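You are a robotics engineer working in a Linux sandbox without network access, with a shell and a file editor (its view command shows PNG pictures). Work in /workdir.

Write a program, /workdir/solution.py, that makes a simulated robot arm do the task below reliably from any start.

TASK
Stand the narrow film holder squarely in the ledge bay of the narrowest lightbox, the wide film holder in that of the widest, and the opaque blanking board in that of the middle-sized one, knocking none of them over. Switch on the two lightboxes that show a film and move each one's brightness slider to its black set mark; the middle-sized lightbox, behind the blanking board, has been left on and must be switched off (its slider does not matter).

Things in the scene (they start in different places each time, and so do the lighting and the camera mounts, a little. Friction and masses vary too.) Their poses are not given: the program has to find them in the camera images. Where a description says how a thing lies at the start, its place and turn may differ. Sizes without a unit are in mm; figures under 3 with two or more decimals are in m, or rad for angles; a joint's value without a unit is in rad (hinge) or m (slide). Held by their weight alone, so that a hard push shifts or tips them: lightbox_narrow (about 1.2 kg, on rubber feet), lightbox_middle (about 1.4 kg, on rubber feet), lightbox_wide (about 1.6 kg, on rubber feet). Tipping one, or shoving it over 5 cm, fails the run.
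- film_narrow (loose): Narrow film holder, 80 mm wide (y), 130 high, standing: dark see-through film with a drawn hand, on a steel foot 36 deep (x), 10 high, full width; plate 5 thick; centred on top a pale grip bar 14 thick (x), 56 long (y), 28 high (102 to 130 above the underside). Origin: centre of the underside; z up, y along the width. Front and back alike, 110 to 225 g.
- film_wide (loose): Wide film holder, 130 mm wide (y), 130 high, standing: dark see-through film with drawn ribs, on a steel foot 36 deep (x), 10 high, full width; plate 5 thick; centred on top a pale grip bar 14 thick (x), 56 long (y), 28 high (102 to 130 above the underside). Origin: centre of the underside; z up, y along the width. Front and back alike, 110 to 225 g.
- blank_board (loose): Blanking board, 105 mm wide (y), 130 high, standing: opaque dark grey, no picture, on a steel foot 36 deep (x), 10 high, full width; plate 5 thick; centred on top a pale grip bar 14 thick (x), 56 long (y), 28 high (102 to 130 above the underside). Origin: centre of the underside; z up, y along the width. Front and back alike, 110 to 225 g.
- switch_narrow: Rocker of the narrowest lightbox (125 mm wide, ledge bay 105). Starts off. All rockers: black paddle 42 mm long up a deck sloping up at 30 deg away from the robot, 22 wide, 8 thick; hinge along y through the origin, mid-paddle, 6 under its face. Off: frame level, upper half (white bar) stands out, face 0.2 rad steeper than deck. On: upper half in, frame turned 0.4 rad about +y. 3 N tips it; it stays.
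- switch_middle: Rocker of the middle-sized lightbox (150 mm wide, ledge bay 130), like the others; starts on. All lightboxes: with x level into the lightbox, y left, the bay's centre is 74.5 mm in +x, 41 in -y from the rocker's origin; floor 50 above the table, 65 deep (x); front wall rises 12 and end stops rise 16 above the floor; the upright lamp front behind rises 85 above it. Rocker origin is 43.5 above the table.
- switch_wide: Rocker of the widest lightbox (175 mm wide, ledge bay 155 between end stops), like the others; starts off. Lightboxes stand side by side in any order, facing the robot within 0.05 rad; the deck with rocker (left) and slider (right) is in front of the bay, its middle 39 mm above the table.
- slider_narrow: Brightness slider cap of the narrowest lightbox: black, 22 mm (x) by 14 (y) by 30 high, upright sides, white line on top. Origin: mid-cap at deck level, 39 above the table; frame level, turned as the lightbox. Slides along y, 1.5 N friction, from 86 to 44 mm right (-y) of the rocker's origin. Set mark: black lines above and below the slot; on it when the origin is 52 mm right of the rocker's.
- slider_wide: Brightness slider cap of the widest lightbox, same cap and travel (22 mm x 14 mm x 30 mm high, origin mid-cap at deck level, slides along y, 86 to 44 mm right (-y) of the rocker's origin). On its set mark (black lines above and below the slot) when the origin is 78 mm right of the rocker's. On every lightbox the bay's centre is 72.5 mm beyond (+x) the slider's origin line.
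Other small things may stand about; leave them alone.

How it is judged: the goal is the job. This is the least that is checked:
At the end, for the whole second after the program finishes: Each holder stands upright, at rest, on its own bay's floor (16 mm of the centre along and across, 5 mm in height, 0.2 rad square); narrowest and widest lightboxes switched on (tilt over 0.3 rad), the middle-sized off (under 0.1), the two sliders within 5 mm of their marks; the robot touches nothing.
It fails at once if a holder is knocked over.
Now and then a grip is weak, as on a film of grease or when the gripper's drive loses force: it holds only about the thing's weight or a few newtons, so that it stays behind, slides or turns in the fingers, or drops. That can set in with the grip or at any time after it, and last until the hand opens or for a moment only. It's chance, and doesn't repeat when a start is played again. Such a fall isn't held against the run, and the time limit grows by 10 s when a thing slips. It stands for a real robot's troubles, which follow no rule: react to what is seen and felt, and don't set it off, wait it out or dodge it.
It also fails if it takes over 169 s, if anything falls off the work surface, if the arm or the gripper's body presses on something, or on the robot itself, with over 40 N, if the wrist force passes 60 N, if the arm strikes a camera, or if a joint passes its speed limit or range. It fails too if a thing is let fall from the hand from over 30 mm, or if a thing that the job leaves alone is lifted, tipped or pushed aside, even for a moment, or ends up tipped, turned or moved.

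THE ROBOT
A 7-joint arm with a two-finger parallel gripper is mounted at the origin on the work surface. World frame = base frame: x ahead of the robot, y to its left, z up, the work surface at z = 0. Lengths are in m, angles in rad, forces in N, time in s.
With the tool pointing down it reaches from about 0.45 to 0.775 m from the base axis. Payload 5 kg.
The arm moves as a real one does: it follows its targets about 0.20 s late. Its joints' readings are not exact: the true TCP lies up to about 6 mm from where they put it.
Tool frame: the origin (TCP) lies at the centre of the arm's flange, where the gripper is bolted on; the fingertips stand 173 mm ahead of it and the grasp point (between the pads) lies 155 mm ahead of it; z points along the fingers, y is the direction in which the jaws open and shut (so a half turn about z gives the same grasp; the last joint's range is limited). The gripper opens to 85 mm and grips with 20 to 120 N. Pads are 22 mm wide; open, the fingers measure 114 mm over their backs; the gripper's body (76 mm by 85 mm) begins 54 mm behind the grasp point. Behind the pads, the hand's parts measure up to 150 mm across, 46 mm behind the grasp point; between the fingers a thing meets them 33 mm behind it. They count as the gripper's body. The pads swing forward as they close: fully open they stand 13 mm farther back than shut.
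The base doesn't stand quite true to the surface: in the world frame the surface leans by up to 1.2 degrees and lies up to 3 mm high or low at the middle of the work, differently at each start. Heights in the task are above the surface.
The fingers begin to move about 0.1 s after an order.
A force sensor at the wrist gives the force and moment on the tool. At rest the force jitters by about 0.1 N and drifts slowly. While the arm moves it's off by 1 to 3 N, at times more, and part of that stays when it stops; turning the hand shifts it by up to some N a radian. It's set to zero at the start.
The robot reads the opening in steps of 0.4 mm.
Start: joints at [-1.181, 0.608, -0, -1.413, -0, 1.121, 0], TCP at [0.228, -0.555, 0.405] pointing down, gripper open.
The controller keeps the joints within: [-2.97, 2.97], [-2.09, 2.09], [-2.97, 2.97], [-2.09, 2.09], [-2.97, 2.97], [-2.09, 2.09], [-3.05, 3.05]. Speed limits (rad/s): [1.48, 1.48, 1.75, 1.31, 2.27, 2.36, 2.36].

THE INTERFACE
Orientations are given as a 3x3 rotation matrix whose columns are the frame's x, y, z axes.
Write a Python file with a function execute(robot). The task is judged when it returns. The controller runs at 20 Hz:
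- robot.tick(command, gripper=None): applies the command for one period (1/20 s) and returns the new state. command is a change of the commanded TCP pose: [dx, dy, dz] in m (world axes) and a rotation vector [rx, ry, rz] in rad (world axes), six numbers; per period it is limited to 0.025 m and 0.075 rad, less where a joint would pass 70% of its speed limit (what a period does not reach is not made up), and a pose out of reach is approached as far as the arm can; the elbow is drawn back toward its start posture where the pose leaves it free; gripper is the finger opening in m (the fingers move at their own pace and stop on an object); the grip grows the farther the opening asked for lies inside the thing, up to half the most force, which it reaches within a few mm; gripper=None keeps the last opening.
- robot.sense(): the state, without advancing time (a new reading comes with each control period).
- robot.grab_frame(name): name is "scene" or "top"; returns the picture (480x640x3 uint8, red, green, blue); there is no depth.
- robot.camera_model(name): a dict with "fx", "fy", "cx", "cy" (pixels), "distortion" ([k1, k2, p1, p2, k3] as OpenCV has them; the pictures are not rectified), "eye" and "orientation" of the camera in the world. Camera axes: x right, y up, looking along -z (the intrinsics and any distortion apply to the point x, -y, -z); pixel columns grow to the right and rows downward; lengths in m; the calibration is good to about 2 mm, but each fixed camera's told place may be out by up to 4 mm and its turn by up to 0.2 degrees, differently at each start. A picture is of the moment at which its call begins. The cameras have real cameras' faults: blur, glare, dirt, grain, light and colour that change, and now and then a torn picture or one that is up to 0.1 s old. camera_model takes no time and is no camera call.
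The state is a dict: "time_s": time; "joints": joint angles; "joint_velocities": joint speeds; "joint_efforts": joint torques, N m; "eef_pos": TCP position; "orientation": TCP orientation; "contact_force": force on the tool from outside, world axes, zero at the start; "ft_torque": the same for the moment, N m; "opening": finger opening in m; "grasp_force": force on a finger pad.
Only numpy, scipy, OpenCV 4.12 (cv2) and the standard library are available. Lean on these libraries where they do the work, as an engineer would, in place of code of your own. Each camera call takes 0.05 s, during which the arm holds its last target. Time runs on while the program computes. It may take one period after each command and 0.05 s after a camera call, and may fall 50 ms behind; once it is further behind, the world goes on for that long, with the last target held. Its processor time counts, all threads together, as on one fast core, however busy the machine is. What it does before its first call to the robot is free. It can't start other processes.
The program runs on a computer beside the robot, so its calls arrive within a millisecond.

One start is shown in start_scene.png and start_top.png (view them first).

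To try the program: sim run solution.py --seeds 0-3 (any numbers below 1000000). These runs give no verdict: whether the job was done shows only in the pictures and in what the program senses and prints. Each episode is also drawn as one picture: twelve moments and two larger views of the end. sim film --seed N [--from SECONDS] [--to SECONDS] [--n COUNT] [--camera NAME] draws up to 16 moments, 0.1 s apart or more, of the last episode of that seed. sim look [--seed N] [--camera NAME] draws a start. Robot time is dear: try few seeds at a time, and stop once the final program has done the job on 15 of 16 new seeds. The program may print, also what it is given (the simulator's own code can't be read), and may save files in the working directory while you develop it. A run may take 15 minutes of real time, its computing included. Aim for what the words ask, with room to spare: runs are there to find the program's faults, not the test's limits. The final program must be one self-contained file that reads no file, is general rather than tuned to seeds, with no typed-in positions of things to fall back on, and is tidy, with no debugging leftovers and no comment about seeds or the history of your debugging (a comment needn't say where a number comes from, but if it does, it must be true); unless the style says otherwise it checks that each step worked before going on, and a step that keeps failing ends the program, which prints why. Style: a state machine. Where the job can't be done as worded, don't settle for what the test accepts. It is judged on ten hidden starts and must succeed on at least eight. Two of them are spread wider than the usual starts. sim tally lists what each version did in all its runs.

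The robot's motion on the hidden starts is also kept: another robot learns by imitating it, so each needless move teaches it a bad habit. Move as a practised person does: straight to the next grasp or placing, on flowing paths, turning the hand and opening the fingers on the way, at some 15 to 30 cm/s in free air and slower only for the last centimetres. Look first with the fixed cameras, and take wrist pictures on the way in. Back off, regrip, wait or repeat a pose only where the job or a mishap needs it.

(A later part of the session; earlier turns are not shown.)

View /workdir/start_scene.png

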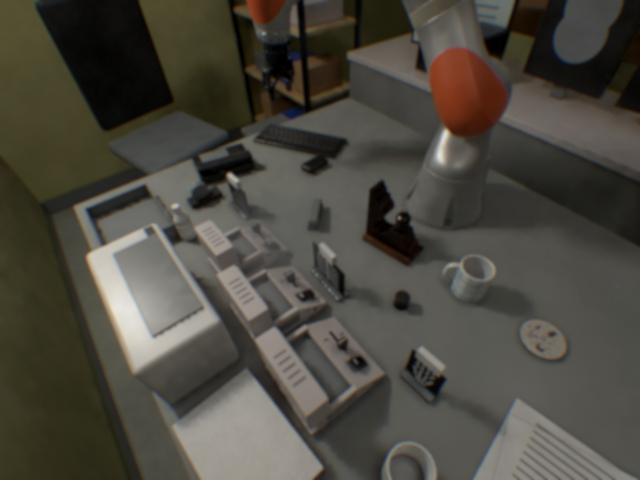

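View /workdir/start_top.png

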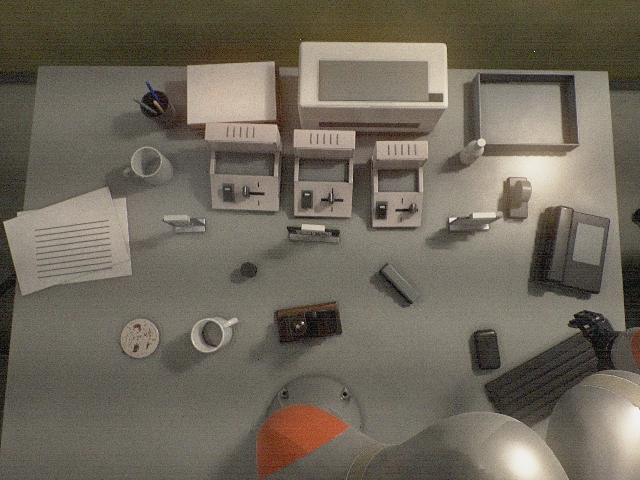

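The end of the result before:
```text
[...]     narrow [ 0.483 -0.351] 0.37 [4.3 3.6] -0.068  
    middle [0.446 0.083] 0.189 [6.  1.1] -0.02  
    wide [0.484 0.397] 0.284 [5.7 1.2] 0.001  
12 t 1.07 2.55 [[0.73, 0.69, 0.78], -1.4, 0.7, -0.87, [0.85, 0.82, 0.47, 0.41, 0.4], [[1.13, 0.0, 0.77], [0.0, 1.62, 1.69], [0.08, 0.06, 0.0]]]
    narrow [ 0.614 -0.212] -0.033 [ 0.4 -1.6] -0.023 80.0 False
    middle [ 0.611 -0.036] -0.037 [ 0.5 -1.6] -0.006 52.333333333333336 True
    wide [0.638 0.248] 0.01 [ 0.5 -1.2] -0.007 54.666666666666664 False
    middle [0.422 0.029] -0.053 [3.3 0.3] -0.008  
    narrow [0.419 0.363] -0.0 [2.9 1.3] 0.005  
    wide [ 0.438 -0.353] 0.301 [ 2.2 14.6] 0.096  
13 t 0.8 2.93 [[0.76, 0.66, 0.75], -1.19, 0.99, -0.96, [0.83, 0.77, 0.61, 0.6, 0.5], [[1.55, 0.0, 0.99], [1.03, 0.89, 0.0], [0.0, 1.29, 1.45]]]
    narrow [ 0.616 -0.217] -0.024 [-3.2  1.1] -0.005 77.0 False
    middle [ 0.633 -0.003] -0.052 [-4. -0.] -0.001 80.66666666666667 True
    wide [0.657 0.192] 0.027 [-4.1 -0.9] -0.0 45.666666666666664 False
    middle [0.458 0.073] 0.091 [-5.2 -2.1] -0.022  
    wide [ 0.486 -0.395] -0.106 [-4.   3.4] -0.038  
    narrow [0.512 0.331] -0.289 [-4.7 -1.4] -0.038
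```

```bash
cd /workdir; python3 -c "
import cv2,numpy as np
r=lambda c,s:cv2.imread(f'pics/o_{c}{s}.png')
cv2.imwrite('pics/z1.png',np.vstack([r('top',s) for s in(2,12,8)]))
cv2.imwrite('pics/z2.png',np.vstack([np.hstack([r('scene',s)[:1100,:1000] for s in ss]) for ss in((2,12),(8,13))]))"
```

View /workdir/pics/z1.png

View /workdir/pics/z2.png

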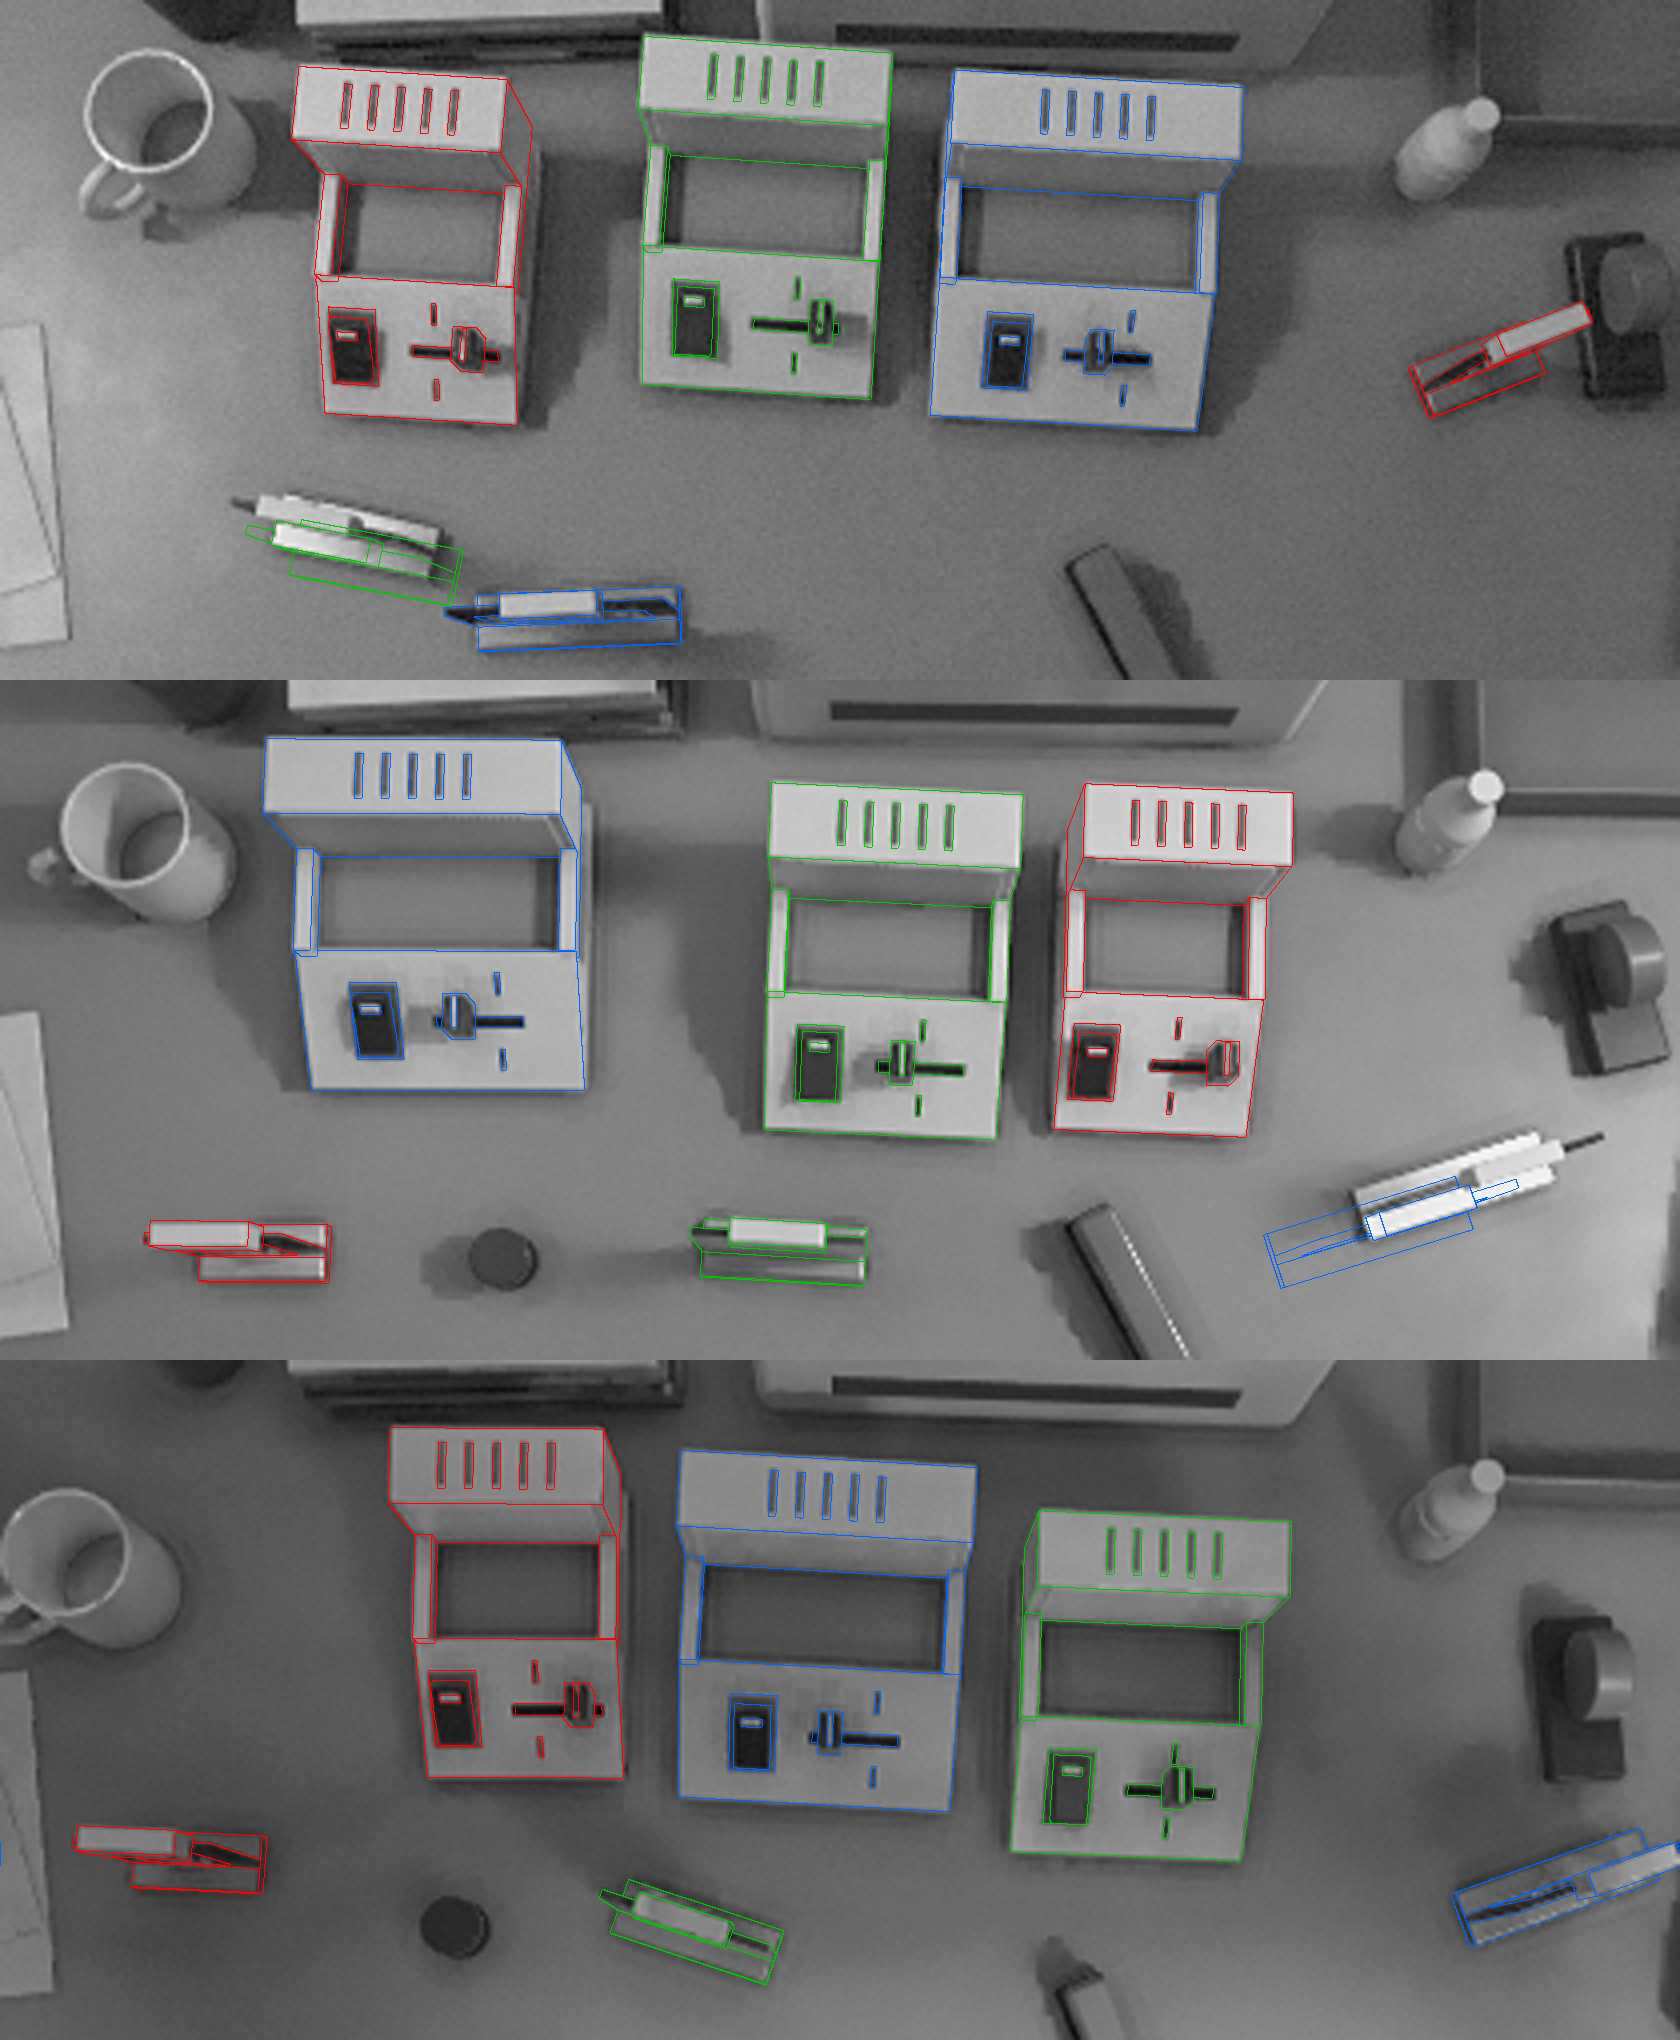

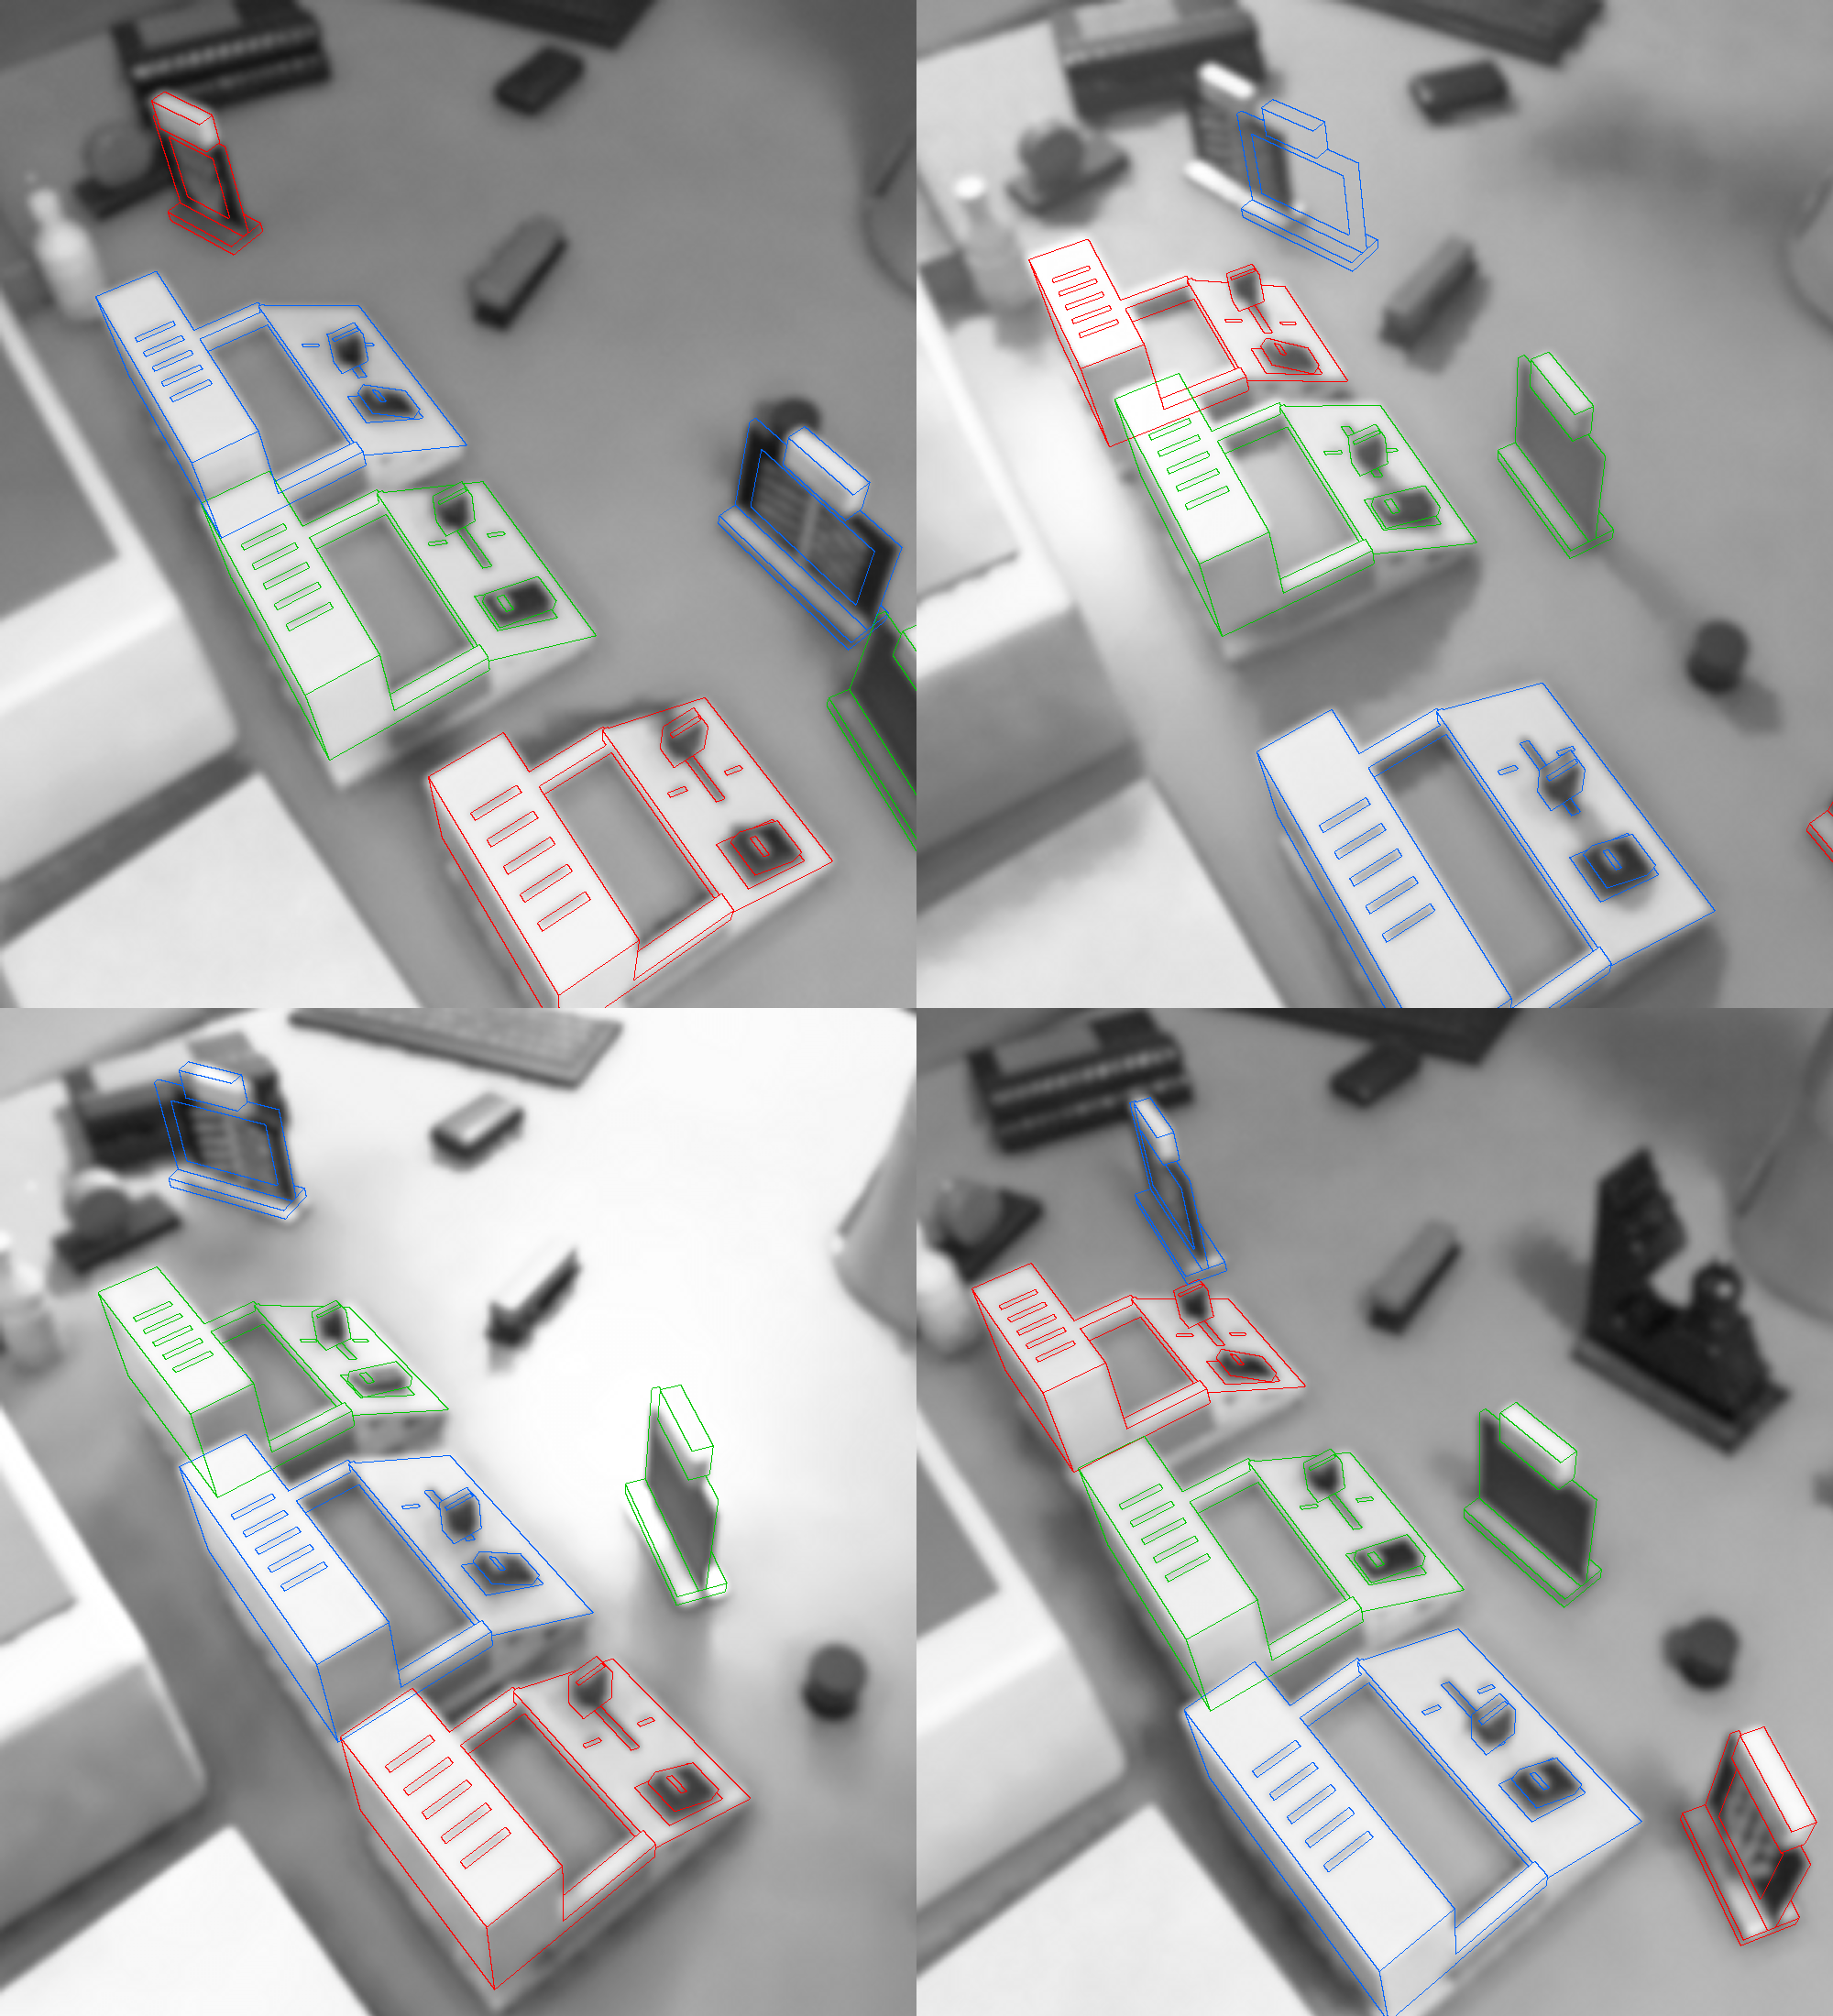

